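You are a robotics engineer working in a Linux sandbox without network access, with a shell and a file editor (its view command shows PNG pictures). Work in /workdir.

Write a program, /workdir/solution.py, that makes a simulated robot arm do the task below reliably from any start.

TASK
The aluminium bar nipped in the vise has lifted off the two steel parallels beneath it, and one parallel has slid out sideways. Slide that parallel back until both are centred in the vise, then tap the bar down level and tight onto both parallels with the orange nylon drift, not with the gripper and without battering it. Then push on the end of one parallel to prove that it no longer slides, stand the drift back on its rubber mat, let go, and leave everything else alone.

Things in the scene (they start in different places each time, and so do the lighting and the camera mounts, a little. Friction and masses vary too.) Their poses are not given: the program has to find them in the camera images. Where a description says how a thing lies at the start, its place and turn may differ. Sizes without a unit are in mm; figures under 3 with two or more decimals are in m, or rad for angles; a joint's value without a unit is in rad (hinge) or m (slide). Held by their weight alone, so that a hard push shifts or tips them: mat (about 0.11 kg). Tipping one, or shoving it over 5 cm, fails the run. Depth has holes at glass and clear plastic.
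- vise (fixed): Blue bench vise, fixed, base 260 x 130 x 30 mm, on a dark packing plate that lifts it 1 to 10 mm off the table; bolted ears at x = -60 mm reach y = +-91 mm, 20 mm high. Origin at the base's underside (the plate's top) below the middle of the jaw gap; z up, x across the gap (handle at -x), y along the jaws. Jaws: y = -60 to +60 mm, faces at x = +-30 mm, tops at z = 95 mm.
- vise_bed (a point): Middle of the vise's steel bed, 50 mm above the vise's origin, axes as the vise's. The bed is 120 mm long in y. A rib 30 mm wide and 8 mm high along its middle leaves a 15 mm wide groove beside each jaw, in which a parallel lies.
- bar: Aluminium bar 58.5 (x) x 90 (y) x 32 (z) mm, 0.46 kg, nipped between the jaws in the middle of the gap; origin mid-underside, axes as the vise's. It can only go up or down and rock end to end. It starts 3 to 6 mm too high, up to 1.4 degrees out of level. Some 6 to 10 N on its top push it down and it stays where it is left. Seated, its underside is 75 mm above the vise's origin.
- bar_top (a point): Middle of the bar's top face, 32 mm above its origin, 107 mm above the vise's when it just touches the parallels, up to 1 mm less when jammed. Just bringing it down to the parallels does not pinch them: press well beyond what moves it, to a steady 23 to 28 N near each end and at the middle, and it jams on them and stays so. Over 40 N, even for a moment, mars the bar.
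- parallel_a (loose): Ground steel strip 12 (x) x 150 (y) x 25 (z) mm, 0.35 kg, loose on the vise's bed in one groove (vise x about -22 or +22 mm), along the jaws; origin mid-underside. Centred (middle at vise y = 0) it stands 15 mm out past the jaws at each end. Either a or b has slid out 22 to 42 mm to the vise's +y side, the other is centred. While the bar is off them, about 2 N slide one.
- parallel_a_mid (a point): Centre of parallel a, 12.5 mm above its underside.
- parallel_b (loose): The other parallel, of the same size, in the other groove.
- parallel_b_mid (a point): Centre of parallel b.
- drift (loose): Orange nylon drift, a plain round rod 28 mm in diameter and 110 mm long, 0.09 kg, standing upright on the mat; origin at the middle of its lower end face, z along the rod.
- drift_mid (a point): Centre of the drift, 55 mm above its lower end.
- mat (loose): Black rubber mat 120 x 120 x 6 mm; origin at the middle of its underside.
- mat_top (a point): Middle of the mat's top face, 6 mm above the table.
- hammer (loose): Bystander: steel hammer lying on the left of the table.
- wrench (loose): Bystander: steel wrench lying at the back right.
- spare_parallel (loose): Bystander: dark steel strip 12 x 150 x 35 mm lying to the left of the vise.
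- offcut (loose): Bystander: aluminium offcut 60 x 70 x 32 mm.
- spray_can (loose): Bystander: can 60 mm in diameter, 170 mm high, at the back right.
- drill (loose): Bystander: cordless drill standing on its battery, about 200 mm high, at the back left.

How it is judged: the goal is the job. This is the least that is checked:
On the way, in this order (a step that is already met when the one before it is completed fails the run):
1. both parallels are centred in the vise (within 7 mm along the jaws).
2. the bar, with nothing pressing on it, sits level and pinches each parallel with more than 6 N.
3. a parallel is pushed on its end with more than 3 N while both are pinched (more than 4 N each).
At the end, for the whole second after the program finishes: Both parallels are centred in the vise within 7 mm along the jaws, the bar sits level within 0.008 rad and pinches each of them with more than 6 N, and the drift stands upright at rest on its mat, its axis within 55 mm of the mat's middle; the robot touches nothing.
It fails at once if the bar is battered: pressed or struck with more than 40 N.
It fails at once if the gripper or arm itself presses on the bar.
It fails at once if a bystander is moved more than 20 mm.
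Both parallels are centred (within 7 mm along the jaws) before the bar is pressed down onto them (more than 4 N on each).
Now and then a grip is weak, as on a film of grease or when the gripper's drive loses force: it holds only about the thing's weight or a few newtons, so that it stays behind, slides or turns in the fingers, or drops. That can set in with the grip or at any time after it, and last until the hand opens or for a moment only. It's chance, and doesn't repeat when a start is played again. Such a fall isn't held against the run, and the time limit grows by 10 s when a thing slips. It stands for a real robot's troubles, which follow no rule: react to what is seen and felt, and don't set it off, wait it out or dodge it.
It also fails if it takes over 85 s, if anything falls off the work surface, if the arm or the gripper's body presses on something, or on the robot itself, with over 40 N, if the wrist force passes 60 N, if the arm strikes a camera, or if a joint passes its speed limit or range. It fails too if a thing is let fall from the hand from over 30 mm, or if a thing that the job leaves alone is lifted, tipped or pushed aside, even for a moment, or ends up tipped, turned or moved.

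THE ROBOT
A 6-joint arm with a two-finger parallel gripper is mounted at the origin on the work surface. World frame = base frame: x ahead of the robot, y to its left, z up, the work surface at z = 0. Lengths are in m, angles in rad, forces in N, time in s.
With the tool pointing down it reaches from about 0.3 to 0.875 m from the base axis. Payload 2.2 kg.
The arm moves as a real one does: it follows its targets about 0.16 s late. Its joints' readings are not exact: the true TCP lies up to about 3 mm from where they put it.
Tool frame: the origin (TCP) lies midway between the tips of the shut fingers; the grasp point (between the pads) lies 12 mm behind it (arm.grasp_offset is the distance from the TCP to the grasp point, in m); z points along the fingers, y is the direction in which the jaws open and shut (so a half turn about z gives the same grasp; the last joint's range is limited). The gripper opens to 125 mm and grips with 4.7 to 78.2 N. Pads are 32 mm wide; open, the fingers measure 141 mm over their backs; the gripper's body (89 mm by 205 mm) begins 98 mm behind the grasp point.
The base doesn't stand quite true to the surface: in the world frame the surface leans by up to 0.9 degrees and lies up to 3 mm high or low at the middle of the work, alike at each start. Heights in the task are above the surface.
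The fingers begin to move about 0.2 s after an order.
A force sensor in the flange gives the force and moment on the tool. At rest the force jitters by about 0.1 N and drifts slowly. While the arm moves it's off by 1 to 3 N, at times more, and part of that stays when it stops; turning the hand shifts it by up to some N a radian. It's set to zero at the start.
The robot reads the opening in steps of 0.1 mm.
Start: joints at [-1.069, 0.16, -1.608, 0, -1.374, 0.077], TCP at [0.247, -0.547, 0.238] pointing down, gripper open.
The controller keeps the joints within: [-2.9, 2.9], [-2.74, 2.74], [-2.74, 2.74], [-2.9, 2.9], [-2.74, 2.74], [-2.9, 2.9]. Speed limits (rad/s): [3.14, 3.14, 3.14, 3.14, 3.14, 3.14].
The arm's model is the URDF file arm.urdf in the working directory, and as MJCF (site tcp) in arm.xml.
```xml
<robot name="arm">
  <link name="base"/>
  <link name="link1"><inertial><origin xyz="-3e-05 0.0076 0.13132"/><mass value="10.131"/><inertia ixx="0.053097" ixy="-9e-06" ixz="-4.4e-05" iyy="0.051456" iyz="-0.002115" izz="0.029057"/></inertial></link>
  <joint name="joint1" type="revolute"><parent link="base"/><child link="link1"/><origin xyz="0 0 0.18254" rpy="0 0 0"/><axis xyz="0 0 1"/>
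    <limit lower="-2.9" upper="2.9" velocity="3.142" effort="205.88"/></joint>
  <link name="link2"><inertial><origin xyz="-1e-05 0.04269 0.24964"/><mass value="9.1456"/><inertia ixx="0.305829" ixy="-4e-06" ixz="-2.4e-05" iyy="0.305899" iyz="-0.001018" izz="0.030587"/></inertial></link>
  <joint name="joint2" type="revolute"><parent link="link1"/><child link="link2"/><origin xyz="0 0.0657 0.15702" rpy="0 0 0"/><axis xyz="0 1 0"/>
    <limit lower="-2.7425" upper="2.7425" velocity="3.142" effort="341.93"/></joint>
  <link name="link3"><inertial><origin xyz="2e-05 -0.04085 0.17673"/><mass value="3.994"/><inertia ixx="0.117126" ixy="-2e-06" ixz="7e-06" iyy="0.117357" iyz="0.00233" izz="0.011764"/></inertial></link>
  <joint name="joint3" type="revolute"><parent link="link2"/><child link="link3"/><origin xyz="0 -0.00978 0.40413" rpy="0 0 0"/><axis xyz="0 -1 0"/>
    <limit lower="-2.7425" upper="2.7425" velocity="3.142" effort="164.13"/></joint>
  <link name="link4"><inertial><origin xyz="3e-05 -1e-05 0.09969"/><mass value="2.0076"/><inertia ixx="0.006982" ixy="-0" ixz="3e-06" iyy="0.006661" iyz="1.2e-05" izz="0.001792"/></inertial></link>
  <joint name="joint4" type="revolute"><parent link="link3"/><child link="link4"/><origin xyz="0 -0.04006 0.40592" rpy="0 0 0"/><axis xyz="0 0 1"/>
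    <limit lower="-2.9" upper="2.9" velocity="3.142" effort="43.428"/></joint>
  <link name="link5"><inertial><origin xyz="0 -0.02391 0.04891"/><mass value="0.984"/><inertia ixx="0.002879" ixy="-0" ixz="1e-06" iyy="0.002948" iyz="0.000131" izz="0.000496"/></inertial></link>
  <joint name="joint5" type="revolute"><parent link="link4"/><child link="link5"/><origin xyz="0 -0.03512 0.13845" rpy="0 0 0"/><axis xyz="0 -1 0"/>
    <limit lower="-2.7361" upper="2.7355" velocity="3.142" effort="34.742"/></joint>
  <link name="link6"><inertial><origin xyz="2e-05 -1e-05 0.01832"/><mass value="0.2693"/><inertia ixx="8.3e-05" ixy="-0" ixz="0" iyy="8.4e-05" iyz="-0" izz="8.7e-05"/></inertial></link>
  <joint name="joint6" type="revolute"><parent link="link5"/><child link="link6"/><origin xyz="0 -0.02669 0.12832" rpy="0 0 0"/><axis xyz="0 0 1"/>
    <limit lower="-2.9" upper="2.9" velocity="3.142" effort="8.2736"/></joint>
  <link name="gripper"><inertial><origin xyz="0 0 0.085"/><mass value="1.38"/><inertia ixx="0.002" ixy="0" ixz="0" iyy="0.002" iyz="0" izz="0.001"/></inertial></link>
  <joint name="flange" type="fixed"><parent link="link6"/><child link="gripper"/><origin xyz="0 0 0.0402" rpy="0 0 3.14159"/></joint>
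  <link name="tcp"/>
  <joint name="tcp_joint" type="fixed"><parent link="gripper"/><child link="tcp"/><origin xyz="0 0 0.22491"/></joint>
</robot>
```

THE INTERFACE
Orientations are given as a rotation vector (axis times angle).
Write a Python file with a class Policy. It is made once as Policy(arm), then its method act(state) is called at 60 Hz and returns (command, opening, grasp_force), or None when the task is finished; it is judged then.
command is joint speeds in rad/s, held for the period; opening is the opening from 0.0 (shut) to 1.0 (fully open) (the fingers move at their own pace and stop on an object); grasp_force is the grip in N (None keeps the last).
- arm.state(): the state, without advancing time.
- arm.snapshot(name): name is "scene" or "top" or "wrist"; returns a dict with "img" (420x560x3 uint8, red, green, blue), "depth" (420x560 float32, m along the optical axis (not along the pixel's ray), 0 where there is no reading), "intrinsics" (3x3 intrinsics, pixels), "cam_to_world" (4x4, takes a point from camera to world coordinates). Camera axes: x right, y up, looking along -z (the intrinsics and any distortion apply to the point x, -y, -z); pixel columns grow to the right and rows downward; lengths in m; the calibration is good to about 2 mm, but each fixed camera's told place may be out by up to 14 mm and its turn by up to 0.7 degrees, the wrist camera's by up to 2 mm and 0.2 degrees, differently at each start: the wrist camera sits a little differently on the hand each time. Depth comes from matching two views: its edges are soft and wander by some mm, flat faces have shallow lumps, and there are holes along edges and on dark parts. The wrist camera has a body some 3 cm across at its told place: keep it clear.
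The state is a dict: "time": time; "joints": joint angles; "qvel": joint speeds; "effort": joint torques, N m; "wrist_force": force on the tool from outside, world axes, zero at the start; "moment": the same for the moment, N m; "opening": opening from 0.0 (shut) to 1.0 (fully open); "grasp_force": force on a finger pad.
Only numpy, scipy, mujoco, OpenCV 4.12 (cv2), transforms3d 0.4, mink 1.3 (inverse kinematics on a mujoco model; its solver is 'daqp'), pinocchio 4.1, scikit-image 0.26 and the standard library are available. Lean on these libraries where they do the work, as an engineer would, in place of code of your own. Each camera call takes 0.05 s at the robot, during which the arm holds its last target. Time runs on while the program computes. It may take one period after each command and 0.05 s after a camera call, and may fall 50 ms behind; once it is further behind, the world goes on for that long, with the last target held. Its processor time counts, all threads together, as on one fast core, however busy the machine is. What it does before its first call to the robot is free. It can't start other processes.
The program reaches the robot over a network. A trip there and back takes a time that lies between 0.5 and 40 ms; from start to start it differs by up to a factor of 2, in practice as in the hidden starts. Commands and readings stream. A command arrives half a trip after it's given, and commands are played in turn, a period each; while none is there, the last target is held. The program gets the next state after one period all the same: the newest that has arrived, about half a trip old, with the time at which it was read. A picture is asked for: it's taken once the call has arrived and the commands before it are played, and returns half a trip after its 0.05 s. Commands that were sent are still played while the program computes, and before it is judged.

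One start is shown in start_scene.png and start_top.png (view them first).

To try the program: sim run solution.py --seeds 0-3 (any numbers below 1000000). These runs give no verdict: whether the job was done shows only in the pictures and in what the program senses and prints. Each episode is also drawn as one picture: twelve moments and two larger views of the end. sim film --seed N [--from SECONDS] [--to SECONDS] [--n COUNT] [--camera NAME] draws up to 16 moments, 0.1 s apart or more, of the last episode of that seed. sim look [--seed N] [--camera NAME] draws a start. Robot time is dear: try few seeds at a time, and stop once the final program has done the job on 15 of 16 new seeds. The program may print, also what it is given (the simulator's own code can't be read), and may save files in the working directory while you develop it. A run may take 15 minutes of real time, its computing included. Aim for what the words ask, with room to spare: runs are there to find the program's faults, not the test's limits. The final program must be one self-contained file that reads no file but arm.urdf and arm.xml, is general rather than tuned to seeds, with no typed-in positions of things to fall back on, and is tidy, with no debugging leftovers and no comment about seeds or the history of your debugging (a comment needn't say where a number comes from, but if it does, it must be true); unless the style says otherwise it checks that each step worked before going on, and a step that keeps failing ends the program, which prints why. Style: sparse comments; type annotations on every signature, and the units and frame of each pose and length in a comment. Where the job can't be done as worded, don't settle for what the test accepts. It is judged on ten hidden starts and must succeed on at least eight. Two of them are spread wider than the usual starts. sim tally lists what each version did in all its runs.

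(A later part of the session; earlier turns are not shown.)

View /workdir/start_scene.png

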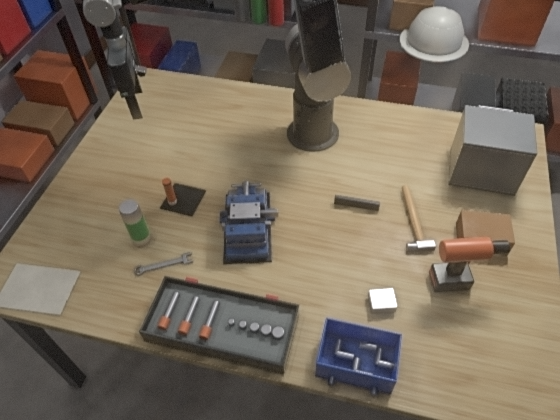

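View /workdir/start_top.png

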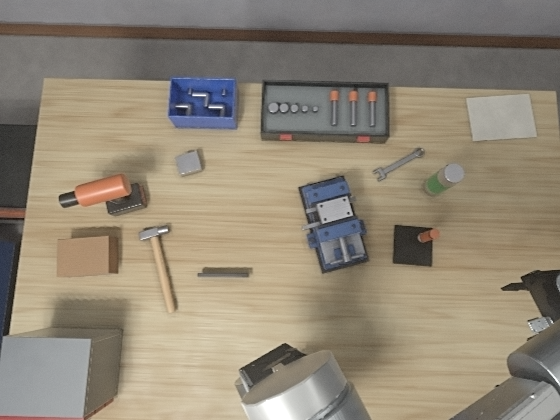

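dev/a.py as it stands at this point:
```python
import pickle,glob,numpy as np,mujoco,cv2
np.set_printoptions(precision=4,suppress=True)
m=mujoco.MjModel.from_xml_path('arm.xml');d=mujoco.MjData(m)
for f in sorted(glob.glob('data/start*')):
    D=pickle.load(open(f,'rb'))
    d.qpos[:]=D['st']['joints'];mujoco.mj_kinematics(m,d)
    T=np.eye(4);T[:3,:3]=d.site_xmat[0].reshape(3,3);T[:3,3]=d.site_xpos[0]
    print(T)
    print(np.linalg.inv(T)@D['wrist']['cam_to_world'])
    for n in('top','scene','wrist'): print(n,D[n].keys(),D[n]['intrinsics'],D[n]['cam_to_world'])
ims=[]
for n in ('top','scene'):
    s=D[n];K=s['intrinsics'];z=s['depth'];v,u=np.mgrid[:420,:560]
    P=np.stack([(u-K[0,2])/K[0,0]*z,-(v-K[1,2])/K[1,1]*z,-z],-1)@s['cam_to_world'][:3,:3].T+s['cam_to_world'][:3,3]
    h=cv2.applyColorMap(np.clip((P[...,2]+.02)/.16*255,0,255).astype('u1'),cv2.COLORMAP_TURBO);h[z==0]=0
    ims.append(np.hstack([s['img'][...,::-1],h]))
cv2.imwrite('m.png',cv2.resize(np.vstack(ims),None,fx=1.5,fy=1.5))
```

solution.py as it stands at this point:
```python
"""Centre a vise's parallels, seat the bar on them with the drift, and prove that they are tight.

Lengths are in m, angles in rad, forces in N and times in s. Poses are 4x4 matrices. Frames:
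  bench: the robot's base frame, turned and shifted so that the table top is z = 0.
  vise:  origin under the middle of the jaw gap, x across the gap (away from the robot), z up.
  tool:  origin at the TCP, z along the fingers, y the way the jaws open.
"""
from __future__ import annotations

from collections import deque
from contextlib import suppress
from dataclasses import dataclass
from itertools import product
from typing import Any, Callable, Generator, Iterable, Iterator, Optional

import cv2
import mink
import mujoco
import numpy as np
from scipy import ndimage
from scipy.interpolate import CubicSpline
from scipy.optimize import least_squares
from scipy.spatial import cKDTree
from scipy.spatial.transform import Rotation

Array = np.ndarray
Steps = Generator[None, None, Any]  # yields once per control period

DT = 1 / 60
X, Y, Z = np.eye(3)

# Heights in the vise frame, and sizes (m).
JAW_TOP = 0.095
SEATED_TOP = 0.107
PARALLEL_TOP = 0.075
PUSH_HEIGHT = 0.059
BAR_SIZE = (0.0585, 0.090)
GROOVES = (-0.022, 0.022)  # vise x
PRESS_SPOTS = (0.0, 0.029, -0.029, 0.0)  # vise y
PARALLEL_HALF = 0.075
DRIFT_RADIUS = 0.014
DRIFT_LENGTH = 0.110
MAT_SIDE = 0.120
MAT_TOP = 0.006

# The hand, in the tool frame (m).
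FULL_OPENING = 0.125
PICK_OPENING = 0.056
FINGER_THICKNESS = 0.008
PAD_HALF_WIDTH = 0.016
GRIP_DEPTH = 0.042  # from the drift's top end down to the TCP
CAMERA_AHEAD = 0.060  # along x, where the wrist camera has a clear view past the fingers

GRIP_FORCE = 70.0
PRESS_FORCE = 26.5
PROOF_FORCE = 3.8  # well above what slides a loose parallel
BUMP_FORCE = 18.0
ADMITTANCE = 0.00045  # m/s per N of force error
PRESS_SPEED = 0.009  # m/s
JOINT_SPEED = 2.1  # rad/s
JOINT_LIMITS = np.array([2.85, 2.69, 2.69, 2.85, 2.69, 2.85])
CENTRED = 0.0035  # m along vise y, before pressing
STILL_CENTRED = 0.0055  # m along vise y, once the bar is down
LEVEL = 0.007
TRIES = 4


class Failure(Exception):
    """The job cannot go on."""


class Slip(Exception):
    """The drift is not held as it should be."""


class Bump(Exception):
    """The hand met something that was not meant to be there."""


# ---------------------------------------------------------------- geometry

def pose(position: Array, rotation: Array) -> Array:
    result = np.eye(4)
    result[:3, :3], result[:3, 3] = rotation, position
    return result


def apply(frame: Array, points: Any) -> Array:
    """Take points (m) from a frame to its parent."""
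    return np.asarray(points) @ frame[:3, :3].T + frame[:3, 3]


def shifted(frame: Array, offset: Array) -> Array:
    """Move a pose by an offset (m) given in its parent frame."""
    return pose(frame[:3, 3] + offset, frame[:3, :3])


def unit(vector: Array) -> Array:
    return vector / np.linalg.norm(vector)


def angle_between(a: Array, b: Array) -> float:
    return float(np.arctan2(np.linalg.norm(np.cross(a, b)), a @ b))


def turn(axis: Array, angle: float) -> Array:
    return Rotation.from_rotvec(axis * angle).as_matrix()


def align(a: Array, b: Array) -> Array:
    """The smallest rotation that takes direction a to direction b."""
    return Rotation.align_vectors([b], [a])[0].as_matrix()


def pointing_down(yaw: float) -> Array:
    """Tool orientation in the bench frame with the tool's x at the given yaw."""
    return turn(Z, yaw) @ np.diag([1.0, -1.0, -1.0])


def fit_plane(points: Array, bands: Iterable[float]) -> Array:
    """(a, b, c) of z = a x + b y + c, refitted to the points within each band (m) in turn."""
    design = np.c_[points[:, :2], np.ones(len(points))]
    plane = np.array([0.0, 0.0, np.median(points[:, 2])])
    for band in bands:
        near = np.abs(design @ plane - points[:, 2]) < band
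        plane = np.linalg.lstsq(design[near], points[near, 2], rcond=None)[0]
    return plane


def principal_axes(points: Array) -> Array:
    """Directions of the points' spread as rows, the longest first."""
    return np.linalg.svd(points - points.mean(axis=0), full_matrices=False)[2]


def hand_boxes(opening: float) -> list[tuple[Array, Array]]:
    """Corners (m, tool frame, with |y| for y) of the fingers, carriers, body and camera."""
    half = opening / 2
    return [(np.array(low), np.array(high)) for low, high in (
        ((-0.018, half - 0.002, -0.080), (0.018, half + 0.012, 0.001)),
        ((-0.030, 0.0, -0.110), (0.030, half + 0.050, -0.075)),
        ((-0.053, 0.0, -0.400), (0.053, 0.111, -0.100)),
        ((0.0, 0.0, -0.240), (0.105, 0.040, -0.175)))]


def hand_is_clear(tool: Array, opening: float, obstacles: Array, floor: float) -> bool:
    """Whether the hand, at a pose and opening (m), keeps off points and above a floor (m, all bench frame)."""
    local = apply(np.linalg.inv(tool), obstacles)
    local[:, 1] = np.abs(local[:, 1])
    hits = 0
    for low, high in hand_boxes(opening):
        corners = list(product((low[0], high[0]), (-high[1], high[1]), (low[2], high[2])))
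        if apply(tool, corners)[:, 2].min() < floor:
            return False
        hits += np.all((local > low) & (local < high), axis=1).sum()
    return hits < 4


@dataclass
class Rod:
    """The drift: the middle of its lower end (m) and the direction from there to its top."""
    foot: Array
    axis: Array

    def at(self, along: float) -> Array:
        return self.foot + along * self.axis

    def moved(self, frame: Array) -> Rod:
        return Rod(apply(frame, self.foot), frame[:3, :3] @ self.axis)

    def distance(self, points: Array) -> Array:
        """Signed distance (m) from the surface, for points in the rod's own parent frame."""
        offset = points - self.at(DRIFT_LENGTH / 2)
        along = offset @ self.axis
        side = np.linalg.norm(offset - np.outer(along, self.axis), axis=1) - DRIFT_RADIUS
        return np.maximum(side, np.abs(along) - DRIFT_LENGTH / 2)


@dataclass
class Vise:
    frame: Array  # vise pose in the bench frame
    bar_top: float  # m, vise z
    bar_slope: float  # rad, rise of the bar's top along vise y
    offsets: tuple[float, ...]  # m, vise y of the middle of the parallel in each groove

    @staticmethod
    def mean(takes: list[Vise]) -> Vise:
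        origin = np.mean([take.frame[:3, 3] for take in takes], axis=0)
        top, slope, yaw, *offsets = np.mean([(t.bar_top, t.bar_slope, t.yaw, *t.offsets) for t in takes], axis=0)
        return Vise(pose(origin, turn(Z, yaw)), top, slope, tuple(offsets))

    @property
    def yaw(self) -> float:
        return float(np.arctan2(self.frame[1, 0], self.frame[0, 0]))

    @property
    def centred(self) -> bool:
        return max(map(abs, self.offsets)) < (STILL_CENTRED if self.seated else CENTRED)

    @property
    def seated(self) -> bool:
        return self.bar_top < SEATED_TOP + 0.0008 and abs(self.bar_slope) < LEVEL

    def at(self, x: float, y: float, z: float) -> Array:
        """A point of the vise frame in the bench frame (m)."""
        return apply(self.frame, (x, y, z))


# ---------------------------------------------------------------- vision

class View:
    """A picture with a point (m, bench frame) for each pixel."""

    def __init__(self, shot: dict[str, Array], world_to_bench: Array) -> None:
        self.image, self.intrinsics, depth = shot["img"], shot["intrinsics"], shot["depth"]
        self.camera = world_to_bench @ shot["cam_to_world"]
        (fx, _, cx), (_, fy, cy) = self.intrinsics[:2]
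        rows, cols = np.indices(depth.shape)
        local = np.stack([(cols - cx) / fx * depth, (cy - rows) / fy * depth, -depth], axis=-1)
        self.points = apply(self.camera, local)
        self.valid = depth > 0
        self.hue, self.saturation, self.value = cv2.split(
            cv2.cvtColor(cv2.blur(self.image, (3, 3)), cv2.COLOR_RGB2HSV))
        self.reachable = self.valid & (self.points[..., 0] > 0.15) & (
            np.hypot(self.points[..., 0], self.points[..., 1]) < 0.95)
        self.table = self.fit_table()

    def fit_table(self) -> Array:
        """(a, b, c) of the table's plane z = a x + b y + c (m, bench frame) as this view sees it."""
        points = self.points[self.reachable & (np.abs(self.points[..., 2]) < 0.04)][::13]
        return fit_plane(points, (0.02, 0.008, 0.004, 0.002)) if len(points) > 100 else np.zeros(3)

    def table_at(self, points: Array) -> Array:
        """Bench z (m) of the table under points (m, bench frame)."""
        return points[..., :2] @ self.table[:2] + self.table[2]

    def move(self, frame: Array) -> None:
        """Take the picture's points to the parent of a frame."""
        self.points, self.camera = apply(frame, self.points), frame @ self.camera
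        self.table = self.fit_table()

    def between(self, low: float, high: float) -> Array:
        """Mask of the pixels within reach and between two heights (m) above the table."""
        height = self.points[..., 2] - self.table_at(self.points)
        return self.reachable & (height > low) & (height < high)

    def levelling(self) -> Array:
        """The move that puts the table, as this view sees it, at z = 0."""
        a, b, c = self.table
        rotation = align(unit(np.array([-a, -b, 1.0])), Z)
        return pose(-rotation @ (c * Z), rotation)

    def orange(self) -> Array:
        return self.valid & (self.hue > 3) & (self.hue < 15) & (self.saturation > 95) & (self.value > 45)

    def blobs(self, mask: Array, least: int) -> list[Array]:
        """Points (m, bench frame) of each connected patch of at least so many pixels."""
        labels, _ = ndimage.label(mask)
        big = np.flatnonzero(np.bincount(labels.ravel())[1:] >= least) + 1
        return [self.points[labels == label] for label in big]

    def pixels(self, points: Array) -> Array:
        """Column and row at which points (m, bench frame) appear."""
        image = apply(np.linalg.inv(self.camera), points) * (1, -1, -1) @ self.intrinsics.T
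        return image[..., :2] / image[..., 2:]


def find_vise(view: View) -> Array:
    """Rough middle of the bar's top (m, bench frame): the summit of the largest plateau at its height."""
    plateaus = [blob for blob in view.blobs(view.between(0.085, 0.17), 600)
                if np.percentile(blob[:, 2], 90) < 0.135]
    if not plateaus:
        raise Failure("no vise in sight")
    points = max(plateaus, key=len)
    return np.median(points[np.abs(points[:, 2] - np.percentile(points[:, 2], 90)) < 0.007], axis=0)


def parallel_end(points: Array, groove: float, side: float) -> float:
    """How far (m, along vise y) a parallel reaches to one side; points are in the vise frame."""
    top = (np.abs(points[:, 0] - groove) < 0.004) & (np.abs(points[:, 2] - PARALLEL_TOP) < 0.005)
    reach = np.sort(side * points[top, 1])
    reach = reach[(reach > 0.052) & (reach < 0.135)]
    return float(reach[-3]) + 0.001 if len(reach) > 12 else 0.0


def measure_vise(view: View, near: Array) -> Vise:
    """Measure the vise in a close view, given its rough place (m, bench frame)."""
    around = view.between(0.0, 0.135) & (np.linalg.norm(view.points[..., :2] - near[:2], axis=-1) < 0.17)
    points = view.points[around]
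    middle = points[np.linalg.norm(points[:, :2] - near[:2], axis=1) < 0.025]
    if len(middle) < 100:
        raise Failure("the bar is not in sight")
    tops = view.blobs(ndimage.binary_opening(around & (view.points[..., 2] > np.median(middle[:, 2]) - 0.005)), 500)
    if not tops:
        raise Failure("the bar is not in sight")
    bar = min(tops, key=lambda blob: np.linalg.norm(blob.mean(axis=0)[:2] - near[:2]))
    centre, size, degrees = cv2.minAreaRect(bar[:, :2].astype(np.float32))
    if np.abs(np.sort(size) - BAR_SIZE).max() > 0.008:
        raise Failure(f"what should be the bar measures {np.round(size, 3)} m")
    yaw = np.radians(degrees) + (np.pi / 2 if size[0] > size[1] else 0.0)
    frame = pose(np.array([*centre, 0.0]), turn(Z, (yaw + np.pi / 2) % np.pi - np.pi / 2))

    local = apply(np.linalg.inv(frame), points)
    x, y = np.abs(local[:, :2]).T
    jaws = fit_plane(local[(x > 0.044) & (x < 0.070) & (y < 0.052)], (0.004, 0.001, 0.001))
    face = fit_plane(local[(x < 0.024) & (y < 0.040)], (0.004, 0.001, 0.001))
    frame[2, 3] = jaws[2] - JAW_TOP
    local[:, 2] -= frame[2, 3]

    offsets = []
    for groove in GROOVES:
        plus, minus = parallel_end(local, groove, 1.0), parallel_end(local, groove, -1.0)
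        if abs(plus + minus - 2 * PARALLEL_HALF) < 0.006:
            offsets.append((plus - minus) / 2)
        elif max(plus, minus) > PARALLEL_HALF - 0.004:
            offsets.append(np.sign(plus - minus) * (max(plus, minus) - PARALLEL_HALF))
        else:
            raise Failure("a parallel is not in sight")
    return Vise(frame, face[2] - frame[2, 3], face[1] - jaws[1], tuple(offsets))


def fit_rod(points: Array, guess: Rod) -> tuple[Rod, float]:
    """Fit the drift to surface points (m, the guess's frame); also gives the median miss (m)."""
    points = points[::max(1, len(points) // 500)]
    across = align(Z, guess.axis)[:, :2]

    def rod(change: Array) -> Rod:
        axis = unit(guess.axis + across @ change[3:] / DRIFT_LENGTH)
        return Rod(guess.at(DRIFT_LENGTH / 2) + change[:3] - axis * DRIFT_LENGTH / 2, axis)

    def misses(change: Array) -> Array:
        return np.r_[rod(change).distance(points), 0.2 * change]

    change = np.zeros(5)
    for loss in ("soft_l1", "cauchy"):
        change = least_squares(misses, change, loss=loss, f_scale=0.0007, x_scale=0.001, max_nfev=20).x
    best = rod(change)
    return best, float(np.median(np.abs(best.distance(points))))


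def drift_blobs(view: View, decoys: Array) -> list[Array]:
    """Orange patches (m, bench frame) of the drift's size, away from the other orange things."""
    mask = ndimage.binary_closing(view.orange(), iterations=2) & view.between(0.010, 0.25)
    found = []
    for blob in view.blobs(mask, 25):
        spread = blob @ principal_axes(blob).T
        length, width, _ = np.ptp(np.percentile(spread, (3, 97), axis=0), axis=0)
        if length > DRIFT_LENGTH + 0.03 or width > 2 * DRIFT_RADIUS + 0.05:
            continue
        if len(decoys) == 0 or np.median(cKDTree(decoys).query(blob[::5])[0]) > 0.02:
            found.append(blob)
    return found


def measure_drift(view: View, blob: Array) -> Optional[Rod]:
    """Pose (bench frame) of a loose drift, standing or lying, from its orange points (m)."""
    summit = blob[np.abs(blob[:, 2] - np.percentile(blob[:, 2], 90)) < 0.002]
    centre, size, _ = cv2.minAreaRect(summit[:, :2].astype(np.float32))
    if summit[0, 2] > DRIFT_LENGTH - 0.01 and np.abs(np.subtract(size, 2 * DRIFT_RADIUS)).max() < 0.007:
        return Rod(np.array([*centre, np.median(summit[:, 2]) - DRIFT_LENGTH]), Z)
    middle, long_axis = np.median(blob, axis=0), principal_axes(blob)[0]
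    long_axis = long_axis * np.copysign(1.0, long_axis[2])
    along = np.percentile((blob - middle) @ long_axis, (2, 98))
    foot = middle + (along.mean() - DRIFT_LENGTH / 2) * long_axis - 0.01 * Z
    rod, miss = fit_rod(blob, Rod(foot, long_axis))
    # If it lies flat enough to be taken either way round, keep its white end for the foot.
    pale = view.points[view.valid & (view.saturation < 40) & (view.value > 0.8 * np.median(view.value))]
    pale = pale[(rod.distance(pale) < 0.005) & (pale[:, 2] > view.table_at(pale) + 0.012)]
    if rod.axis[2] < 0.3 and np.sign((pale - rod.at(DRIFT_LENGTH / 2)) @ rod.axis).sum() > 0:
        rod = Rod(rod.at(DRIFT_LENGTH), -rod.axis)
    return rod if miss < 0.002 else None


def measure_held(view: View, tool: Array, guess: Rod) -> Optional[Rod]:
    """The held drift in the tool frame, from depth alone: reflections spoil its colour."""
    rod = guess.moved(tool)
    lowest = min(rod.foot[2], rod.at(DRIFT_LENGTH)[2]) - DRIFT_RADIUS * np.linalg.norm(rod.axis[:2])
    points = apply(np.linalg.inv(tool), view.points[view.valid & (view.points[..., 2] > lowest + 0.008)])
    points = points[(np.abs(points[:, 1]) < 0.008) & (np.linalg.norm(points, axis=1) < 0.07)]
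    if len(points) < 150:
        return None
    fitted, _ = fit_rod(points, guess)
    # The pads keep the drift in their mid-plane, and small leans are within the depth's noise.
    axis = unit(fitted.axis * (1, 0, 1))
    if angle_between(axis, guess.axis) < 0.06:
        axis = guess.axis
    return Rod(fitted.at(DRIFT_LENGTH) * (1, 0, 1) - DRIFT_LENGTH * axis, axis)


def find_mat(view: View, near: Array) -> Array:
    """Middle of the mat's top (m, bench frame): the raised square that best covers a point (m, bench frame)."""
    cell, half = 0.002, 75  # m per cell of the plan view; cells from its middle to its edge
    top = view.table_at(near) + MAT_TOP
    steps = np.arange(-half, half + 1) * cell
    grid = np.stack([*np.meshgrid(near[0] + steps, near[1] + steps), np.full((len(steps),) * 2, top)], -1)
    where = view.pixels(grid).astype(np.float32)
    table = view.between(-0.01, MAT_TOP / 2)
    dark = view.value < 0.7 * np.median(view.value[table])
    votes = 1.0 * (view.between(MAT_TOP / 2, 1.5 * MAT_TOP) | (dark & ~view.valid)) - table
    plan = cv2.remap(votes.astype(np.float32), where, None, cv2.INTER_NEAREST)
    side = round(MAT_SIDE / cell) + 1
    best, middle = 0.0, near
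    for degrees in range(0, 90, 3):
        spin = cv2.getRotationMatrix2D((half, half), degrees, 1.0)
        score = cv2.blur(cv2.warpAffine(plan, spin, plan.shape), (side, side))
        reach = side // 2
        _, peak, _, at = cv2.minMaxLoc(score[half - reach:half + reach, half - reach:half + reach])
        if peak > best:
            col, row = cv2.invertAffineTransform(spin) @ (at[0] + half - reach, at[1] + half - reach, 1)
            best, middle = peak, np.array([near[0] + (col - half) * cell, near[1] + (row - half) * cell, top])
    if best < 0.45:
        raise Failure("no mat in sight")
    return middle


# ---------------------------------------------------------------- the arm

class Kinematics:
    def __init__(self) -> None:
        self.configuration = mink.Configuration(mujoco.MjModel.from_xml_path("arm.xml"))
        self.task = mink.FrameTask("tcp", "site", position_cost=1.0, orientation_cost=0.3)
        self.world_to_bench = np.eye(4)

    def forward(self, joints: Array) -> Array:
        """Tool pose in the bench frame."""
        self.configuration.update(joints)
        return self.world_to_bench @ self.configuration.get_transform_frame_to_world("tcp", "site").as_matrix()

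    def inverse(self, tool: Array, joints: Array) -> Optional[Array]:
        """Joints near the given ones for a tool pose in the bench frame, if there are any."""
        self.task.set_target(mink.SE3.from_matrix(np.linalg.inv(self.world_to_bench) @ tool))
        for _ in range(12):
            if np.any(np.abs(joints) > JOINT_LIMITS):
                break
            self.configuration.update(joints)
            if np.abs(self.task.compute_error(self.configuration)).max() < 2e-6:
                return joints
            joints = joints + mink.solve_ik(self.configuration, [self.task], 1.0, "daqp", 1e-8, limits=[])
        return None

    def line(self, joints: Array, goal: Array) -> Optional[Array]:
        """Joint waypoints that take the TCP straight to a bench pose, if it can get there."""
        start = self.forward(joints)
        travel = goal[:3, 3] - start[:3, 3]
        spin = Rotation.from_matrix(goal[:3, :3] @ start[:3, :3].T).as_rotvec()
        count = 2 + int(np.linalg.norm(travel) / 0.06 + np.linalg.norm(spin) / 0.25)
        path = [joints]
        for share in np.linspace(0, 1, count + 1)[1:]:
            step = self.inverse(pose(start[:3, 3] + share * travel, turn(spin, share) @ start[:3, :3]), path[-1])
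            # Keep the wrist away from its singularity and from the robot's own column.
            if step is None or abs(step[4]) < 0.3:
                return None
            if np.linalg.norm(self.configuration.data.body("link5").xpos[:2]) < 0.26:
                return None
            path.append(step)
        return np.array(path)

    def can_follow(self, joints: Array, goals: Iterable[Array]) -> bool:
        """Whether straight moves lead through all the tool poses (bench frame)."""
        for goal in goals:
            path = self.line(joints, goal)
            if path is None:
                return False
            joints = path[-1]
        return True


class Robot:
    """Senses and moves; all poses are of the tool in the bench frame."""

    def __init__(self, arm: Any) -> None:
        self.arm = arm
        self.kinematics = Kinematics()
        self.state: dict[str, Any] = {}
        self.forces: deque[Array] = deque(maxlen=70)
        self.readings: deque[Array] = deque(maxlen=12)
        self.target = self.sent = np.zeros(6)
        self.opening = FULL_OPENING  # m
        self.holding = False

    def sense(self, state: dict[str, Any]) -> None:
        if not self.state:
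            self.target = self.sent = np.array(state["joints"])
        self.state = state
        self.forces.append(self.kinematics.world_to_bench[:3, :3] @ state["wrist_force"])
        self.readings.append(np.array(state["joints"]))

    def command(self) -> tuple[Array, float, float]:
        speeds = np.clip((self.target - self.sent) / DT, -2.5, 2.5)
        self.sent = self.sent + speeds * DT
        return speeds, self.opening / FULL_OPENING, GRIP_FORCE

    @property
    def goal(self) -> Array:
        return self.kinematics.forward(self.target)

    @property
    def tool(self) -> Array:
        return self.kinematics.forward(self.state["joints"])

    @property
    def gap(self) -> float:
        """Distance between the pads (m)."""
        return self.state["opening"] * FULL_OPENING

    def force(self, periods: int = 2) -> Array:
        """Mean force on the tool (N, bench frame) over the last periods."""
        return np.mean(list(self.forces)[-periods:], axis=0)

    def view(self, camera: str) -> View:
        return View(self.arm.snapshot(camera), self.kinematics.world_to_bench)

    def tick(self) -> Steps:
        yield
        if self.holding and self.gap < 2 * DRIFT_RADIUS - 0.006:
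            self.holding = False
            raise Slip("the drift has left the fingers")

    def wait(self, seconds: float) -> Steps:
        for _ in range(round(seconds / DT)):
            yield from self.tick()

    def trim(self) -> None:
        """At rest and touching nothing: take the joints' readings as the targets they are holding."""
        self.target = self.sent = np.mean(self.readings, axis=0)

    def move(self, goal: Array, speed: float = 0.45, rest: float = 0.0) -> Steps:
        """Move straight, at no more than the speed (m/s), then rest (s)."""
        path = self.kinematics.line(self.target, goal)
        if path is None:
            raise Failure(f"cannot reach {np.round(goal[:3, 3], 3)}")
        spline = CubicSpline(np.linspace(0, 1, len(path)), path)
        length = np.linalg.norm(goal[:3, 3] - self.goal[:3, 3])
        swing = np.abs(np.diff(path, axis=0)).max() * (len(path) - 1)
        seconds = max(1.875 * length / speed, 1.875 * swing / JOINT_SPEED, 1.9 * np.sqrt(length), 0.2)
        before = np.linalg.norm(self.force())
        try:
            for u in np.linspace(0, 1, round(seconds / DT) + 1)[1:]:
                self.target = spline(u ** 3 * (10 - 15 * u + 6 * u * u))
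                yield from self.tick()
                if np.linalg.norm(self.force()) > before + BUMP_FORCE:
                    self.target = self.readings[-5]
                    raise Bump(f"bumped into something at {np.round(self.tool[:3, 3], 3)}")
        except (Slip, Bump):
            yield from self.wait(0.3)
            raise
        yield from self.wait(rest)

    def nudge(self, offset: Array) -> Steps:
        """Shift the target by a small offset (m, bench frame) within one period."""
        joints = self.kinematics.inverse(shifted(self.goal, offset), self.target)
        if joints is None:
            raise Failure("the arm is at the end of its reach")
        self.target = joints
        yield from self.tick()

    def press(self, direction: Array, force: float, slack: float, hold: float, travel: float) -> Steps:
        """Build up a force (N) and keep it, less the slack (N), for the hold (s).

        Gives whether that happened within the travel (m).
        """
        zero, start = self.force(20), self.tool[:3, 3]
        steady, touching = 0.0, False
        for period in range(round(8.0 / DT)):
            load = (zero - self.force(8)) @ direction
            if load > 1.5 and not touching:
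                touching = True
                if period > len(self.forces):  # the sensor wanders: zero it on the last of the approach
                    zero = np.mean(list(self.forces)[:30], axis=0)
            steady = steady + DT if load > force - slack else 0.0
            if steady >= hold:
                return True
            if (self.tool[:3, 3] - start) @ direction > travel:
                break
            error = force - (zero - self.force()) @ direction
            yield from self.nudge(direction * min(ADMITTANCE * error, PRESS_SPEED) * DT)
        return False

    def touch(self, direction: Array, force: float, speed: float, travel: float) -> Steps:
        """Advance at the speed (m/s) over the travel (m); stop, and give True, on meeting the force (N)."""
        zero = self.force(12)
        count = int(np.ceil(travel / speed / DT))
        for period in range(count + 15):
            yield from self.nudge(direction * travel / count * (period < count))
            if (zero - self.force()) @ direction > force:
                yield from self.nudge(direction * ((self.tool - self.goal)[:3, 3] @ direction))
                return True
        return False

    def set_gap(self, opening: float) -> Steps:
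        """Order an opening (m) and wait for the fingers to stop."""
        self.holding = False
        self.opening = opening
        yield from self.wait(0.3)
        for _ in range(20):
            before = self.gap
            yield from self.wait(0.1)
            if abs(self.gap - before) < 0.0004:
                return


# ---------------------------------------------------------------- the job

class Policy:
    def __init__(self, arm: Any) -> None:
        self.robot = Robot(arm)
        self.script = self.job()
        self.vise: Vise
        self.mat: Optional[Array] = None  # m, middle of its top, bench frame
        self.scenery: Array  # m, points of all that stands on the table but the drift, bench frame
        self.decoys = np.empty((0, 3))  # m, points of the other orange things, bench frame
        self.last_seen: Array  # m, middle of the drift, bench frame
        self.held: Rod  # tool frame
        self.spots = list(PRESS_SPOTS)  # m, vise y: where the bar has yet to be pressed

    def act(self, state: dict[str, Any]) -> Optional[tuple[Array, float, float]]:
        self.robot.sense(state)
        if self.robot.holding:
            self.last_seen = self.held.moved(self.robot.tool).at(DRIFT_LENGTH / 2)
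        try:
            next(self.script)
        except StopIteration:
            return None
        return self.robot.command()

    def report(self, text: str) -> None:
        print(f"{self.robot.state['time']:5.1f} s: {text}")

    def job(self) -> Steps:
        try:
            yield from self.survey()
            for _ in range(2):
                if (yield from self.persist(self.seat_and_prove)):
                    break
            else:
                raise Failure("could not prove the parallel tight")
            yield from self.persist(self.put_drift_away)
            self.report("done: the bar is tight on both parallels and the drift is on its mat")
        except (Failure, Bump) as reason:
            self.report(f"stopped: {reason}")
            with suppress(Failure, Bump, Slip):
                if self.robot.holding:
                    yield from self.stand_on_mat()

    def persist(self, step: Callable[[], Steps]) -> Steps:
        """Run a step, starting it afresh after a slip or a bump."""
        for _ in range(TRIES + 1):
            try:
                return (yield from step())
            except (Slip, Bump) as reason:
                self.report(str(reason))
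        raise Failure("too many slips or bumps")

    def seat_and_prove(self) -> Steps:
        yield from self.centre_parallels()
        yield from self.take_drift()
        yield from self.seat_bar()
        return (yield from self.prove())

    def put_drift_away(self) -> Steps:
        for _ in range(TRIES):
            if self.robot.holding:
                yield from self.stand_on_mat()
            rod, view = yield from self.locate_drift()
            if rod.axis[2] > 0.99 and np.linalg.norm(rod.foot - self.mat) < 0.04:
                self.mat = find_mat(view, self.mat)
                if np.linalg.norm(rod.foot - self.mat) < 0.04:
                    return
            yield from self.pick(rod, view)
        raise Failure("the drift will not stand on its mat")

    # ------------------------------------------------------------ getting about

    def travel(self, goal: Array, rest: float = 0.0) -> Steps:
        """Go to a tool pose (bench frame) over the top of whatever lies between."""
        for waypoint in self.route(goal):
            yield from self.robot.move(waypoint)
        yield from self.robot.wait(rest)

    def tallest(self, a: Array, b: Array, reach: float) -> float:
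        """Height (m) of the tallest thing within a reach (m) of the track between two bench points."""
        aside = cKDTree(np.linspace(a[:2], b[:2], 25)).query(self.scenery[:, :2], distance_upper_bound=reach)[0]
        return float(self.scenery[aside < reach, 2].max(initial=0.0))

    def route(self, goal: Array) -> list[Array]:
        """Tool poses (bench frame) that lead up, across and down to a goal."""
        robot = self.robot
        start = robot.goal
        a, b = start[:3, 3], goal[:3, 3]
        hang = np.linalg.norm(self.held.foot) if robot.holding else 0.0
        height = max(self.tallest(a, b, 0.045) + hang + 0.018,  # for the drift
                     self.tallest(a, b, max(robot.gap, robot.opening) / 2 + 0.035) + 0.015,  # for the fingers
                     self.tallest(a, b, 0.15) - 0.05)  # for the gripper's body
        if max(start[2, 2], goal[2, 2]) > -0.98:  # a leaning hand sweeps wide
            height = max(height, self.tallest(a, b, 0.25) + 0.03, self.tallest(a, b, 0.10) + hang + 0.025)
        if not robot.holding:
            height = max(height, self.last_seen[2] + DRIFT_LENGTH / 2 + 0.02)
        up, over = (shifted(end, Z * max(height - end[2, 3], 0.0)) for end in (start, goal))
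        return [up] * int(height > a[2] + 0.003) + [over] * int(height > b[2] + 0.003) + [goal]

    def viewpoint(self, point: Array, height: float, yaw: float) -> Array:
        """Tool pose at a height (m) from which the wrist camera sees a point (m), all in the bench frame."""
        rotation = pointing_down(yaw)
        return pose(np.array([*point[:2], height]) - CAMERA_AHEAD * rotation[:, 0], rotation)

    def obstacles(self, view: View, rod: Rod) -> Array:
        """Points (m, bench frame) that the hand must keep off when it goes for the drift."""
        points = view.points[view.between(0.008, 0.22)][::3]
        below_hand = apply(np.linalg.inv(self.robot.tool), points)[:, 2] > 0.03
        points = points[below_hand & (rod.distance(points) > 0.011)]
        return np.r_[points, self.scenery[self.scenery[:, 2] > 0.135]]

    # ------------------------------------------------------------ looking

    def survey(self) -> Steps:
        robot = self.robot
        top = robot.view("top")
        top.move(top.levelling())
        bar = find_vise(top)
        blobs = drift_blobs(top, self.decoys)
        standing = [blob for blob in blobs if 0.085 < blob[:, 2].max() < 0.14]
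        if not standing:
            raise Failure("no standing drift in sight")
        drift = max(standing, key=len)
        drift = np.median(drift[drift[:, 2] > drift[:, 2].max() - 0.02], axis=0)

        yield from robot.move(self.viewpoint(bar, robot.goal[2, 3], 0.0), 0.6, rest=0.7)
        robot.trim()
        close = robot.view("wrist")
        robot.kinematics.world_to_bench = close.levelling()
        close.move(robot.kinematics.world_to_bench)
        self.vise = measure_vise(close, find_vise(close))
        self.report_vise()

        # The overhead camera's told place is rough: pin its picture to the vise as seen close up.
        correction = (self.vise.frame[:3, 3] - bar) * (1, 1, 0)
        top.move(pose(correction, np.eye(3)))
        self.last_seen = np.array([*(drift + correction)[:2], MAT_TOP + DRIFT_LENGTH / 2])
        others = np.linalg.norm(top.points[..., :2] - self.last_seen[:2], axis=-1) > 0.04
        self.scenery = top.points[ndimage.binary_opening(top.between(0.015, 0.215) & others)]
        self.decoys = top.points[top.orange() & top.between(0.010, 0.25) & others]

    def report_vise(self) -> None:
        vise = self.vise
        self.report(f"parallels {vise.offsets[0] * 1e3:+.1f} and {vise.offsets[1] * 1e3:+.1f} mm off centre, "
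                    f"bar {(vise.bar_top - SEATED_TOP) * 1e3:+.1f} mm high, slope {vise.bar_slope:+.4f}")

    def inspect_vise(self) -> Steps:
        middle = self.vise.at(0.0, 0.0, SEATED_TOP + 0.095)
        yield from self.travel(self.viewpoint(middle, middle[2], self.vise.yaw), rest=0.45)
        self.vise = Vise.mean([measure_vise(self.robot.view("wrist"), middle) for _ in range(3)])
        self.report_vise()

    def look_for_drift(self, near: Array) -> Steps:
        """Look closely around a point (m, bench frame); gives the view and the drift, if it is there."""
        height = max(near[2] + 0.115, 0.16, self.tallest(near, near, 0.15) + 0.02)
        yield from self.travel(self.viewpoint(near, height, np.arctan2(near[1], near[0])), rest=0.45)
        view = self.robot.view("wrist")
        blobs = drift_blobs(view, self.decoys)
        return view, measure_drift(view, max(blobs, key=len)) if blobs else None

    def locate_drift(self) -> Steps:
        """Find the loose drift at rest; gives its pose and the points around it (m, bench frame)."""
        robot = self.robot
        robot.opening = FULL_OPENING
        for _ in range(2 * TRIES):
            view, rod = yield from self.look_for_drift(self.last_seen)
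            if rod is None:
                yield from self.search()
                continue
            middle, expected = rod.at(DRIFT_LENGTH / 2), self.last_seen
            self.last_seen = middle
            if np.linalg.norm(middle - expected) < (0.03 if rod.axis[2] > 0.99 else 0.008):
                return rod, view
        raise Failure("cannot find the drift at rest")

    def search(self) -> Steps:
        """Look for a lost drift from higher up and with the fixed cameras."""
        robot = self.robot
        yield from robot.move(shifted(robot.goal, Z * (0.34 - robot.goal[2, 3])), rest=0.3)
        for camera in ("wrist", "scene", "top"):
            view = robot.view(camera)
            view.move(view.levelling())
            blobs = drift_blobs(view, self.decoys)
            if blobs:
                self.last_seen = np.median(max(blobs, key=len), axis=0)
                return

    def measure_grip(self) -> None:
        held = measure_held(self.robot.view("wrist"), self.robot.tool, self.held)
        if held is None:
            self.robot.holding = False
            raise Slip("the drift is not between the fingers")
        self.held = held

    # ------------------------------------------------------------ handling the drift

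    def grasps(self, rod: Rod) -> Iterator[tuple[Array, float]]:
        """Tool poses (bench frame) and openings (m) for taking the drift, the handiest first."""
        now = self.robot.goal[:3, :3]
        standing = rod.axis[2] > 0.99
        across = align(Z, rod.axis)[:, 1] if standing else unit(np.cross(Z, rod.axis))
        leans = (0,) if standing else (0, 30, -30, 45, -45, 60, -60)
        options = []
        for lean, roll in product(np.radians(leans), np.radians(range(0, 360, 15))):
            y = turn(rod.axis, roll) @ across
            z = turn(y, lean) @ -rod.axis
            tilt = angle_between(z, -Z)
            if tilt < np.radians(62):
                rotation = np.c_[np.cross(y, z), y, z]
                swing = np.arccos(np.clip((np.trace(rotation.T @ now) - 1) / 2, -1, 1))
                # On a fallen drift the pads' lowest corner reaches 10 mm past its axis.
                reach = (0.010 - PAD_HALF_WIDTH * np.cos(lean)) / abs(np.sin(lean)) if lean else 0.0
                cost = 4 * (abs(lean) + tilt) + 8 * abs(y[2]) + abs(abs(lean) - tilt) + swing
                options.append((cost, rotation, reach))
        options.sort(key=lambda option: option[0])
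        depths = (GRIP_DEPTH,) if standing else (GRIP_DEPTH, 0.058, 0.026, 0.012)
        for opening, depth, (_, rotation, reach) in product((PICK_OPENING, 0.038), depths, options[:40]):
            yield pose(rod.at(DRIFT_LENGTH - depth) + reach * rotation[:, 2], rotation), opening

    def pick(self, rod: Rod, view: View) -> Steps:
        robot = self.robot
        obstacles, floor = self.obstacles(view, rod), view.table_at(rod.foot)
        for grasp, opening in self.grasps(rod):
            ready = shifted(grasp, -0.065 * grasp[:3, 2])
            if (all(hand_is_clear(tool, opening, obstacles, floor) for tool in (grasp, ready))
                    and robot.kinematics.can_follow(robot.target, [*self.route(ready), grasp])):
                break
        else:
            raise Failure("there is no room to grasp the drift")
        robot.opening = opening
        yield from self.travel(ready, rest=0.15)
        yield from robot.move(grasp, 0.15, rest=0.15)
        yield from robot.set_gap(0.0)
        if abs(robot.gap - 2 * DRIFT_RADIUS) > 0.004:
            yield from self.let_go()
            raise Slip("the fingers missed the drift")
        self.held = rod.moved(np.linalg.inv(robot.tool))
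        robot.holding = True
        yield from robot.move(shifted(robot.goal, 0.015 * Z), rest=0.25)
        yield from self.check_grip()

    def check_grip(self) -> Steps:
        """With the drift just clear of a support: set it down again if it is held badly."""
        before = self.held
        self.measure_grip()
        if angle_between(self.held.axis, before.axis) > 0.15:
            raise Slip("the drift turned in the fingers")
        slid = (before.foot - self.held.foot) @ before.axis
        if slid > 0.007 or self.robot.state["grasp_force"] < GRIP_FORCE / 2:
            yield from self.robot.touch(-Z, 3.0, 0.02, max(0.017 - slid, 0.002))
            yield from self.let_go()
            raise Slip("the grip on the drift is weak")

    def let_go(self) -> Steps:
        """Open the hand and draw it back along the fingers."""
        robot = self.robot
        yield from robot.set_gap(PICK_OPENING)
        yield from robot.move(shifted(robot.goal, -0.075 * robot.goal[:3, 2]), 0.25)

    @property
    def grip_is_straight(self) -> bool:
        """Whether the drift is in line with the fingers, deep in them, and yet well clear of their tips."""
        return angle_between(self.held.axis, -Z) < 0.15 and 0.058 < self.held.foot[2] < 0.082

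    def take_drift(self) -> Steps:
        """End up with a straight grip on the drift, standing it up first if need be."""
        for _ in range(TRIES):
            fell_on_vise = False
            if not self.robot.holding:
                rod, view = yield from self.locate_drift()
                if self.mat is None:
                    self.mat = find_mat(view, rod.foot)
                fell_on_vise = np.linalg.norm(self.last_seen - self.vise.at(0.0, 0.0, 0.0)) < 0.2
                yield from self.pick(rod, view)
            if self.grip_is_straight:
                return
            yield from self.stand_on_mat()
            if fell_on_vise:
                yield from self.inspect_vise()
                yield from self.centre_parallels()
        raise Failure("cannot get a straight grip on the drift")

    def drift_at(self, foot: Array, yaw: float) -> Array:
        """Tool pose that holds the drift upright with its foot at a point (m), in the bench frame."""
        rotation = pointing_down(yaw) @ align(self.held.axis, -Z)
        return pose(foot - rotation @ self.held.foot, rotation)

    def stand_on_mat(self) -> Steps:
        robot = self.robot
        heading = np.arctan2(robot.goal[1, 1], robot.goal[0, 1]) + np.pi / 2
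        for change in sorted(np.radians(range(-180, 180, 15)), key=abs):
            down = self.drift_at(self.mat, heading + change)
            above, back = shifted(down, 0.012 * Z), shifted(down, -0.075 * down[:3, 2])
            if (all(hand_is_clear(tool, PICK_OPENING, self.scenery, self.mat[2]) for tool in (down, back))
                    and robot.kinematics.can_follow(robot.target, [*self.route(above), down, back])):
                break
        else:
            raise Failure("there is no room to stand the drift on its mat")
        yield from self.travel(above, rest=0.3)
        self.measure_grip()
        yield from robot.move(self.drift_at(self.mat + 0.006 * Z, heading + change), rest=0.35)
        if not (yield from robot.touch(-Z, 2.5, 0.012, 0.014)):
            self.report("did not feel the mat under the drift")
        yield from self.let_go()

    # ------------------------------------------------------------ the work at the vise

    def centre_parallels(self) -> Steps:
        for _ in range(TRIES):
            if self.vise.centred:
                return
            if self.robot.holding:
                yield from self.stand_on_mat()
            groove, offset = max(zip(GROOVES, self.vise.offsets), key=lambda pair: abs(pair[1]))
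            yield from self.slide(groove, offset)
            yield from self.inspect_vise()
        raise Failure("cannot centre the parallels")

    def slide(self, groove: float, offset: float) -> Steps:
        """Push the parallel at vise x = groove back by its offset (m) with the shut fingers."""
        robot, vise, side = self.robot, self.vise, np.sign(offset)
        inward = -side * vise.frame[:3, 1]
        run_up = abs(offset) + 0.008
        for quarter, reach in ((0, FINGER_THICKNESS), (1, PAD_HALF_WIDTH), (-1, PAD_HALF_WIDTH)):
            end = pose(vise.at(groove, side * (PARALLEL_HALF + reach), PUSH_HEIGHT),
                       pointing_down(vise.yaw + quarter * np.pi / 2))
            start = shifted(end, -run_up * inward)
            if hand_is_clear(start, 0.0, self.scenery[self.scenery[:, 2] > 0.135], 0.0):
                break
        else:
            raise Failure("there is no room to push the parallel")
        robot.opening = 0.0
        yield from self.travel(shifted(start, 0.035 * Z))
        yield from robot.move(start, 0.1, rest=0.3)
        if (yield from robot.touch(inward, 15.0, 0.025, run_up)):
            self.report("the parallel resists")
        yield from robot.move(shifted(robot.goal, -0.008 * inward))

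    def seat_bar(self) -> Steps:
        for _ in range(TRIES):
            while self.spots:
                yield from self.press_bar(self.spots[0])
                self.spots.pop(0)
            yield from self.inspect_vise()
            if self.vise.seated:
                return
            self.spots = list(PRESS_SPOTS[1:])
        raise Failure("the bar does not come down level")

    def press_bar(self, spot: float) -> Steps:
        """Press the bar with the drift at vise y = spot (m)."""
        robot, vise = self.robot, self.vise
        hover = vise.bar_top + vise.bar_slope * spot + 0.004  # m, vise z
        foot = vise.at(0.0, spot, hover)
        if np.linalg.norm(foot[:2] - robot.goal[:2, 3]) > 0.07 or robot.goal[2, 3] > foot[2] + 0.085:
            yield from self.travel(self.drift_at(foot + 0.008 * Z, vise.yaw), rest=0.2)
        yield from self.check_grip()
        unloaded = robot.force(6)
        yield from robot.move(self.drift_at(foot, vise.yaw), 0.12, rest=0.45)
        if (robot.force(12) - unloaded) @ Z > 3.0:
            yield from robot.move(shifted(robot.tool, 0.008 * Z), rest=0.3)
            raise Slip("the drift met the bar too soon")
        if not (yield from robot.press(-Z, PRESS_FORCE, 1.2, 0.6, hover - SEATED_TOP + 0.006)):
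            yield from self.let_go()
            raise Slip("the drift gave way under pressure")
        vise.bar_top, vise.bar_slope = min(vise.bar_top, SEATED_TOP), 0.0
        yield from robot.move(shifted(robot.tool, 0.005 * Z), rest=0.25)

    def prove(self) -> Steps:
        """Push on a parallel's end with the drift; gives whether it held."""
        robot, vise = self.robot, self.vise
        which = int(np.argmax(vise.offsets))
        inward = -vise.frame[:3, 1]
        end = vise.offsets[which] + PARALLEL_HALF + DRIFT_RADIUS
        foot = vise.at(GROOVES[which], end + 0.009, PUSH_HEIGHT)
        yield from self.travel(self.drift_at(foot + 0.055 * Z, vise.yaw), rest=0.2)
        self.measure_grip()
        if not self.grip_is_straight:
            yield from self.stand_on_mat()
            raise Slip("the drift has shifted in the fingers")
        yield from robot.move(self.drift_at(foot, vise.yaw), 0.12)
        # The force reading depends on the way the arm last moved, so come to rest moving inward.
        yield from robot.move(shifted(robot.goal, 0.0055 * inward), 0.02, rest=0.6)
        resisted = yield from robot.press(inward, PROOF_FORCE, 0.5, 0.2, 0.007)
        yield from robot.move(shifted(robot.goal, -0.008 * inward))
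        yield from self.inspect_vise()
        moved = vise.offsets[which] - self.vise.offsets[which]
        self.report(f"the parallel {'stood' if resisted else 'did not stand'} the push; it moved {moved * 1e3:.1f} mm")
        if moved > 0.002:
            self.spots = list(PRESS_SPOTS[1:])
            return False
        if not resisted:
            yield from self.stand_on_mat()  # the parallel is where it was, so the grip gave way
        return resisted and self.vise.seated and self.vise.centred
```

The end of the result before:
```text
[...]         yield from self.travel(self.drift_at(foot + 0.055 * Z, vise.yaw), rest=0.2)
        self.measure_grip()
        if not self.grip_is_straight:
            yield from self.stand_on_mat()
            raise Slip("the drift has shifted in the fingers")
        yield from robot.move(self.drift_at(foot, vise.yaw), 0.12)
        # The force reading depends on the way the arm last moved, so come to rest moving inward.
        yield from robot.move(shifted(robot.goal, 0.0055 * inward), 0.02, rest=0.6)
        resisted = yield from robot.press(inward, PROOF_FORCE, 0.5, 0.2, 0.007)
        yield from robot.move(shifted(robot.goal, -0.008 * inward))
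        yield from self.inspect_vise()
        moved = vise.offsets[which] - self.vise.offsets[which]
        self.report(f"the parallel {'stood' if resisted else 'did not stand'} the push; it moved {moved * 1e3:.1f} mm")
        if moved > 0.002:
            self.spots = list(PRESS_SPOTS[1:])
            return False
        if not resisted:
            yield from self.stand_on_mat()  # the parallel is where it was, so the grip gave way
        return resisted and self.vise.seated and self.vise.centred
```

```bash
cd /workdir; python - <<'E'
s=open('solution.py').read()
def rep(a,b,n=1):
    global s
    assert s.count(a)==n,(a,s.count(a)); s=s.replace(a,b)
rep("X, Y, Z = np.eye(3)","Z = np.array([0.0, 0.0, 1.0])")
rep("above, back = shifted(down, 0.012 * Z)","above, back = shifted(down, 0.045 * Z)")
rep("self.mat + 0.006 * Z, heading + change), rest=0.35)","self.mat + 0.006 * Z, heading + change), 0.12, rest=0.35)")
rep("hang + 0.018","hang + 0.022")
rep("view.orange(), iterations=2","view.orange(), iterations=3")
rep("self.image, self.intrinsics, depth = shot[\"img\"], shot[\"intrinsics\"], shot[\"depth\"]\n        self.camera = world_to_bench @ shot[\"cam_to_world\"]","self.intrinsics, depth = shot[\"intrinsics\"], shot[\"depth\"]\n        self.camera = world_to_bench @ shot[\"cam_to_world\"]  # pose in the bench frame")
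rep("cv2.blur(self.image,","cv2.blur(shot[\"img\"],")
rep("gives its pose and the points around it (m, bench frame).","gives it (m, bench frame) and the view that shows it.")
rep("def pose(position: Array, rotation: Array) -> Array:\n","def pose(position: Array, rotation: Array) -> Array:\n    \"\"\"A pose from a position (m) and a rotation matrix, both in the parent frame.\"\"\"\n")
rep('''    def at(self, along: float) -> Array:
''','''    def at(self, along: float) -> Array:
        """The point on the axis so far (m) from the foot, in the frame the rod is given in."""
''')
rep("for points in the rod's own parent frame.","for points (m) in the frame the rod is given in.")
rep('''    def goal(self) -> Array:
''','''    def goal(self) -> Array:
        """Where the tool is told to be (m, bench frame)."""
''')
rep('''    def tool(self) -> Array:
''','''    def tool(self) -> Array:
        """Where the tool is (m, bench frame)."""
''')
rep('''    def pick(self, rod: Rod, view: View) -> Steps:
''','''    def pick(self, rod: Rod, view: View) -> Steps:
        """Grasp the drift (m, bench frame) and lift it just clear."""
''')
rep("GRIP_FORCE = 70.0\n","# Forces (N), speeds and tolerances.\nGRIP_FORCE = 70.0\n")
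rep("LEVEL = 0.007\n","LEVEL = 0.007  # rad\n")
rep("2.69, 2.85])\n","2.69, 2.85])  # rad\n")
rep("        run_up = abs(offset) + 0.008\n","        run_up = abs(offset) + 0.008  # m, along vise y\n")
rep("+ PARALLEL_HALF + DRIFT_RADIUS\n","+ PARALLEL_HALF + DRIFT_RADIUS  # m, vise y of the drift at contact\n")
rep("  # the parallel is where it was, so the grip gave way","  # the parallel is where it was, so try again with a fresh grip")
rep('''"""The held drift in the tool frame, from depth alone: reflections spoil its colour."""''','''"""The held drift (m, tool frame, as is the guess), given the tool's bench pose.

    It is found by depth alone, because reflections spoil its colour.
    """''')
rep("# ---------------------------------------------------------------- the job\n","# ---------------------------------------------------------------- the job (m, bench frame, unless noted)\n")
open('solution.py','w').write(s)
E
awk 'length>120' solution.py; python -m pyflakes solution.py 2>&1 | head; sim run solution.py --seeds 100-107
```

```text
seed 100: ran (52.58 s)
  peaks (forces smoothed over 0.04 s; joint_speed as a share of its limit): {'wrist_N': 25.83, 'joint_speed': 0.46}
  printed:
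      2.7 s: parallels +33.3 and -0.1 mm off centre, bar +3.9 mm high, slope +0.0087
      8.7 s: parallels +1.4 and +1.3 mm off centre, bar +3.8 mm high, slope +0.0044
     34.6 s: parallels +1.5 and +1.6 mm off centre, bar -0.5 mm high, slope -0.0006
     44.1 s: parallels +1.7 and +0.5 mm off centre, bar -0.5 mm high, slope -0.0021
     44.1 s: the parallel stood the push; it moved 1.1 mm
     51.2 s: done: the bar is tight on both parallels and the drift is on its mat
seed 101: ran (51.05 s)
  peaks (forces smoothed over 0.04 s; joint_speed as a share of its limit): {'wrist_N': 25.6, 'joint_speed': 0.41}
  printed:
      2.8 s: parallels +39.2 and +1.9 mm off centre, bar +5.0 mm high, slope -0.0002
      8.9 s: parallels +0.8 and +1.9 mm off centre, bar +5.0 mm high, slope -0.0006
     35.0 s: parallels +0.9 and +2.2 mm off centre, bar -0.4 mm high, slope +0.0022
     43.7 s: parallels +0.9 and +1.3 mm off centre, bar -0.4 mm high, slope +0.0020
     43.7 s: the parallel stood the push; it moved 0.8 mm
     49.7 s: done: the bar is tight on both parallels and the drift is on its mat
seed 102: ran (50.9 s)
  peaks (forces smoothed over 0.04 s; joint_speed as a share of its limit): {'wrist_N': 25.86, 'joint_speed': 0.39}
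  printed:
      2.6 s: parallels +30.9 and +3.5 mm off centre, bar +4.0 mm high, slope +0.0140
      8.4 s: parallels +0.2 and +2.3 mm off centre, bar +3.9 mm high, slope +0.0130
     34.7 s: parallels +0.2 and +1.6 mm off centre, bar -0.5 mm high, slope +0.0003
     43.2 s: parallels +0.5 and +1.2 mm off centre, bar -0.5 mm high, slope +0.0002
     43.2 s: the parallel stood the push; it moved 0.4 mm
     49.5 s: done: the bar is tight on both parallels and the drift is on its mat
seed 103: ran (49.66 s)
  peaks (forces smoothed over 0.04 s; joint_speed as a share of its limit): {'wrist_N': 26.64, 'joint_speed': 0.61}
  printed:
      2.8 s: parallels +24.0 and +1.6 mm off centre, bar +5.3 mm high, slope -0.0033
      8.3 s: parallels -1.2 and +0.0 mm off centre, bar +5.2 mm high, slope -0.0039
     33.1 s: parallels -0.5 and +0.8 mm off centre, bar -0.3 mm high, slope +0.0027
     41.4 s: parallels -0.7 and +0.1 mm off centre, bar -0.4 mm high, slope +0.0024
     41.4 s: the parallel stood the push; it moved 0.7 mm
     48.3 s: done: the bar is tight on both parallels and the drift is on its mat
seed 104: ran (50.73 s)
  peaks (forces smoothed over 0.04 s; joint_speed as a share of its limit): {'wrist_N': 26.2, 'joint_speed': 0.46}
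  printed:
      2.7 s: parallels +36.9 and +1.5 mm off centre, bar +4.5 mm high, slope +0.0136
      8.8 s: parallels +0.7 and +1.6 mm off centre, bar +4.6 mm high, slope +0.0142
     33.6 s: parallels +0.8 and +1.2 mm off centre, bar -0.4 mm high, slope +0.0035
     43.1 s: parallels +0.3 and +0.6 mm off centre, bar -0.4 mm high, slope +0.0035
     43.1 s: the parallel stood the push; it moved 0.7 mm
     49.4 s: done: the bar is tight on both parallels and the drift is on its mat
seed 105: ran (51.21 s)
  peaks (forces smoothed over 0.04 s; joint_speed as a share of its limit): {'wrist_N': 25.64, 'joint_speed': 0.55}
  printed:
      3.0 s: parallels +26.8 and +0.5 mm off centre, bar +5.1 mm high, slope -0.0149
      8.6 s: parallels -1.2 and -0.6 mm off centre, bar +5.1 mm high, slope -0.0154
     35.1 s: parallels -0.9 and +0.3 mm off centre, bar -0.5 mm high, slope +0.0020
     43.2 s: parallels -1.3 and -0.9 mm off centre, bar -0.5 mm high, slope +0.0027
     43.2 s: the parallel stood the push; it moved 1.2 mm
     49.9 s: done: the bar is tight on both parallels and the drift is on its mat
seed 106: ran (51.43 s)
  peaks (forces smoothed over 0.04 s; joint_speed as a share of its limit): {'wrist_N': 25.43, 'joint_speed': 0.58}
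  printed:
      2.4 s: parallels +25.2 and -0.4 mm off centre, bar +3.1 mm high, slope +0.0236
      8.0 s: parallels +1.0 and +0.2 mm off centre, bar +3.1 mm high, slope +0.0222
     34.2 s: parallels +0.9 and -0.3 mm off centre, bar -0.4 mm high, slope +0.0007
     43.6 s: parallels +0.0 and -0.6 mm off centre, bar -0.4 mm high, slope +0.0017
     43.6 s: the parallel stood the push; it moved 0.9 mm
     50.1 s: done: the bar is tight on both parallels and the drift is on its mat
seed 107: ran (50.96 s)
  peaks (forces smoothed over 0.04 s; joint_speed as a share of its limit): {'wrist_N': 25.73, 'joint_speed': 0.59}
  printed:
      2.5 s: parallels +22.6 and -2.8 mm off centre, bar +3.7 mm high, slope -0.0213
      8.0 s: parallels -0.2 and -1.8 mm off centre, bar +3.7 mm high, slope -0.0222
     34.2 s: parallels +0.7 and -0.8 mm off centre, bar -0.3 mm high, slope +0.0015
     43.0 s: parallels -0.6 and -1.2 mm off centre, bar -0.4 mm high, slope +0.0018
     43.0 s: the parallel stood the push; it moved 1.4 mm
     49.6 s: done: the bar is tight on both parallels and the drift is on its mat
seed 100 drawn, picture: /workdir/pics/film_39_100.png
seed 101 drawn, picture: /workdir/pics/film_39_101.png
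seed 102 drawn, picture: /workdir/pics/film_39_102.png
seed 103 drawn, picture: /workdir/pics/film_39_103.png
seed 104 drawn, picture: /workdir/pics/film_39_104.png
seed 105 drawn, picture: /workdir/pics/film_39_105.png
seed 106 drawn, picture: /workdir/pics/film_39_106.png
seed 107 drawn, picture: /workdir/pics/film_39_107.png
8 run
```

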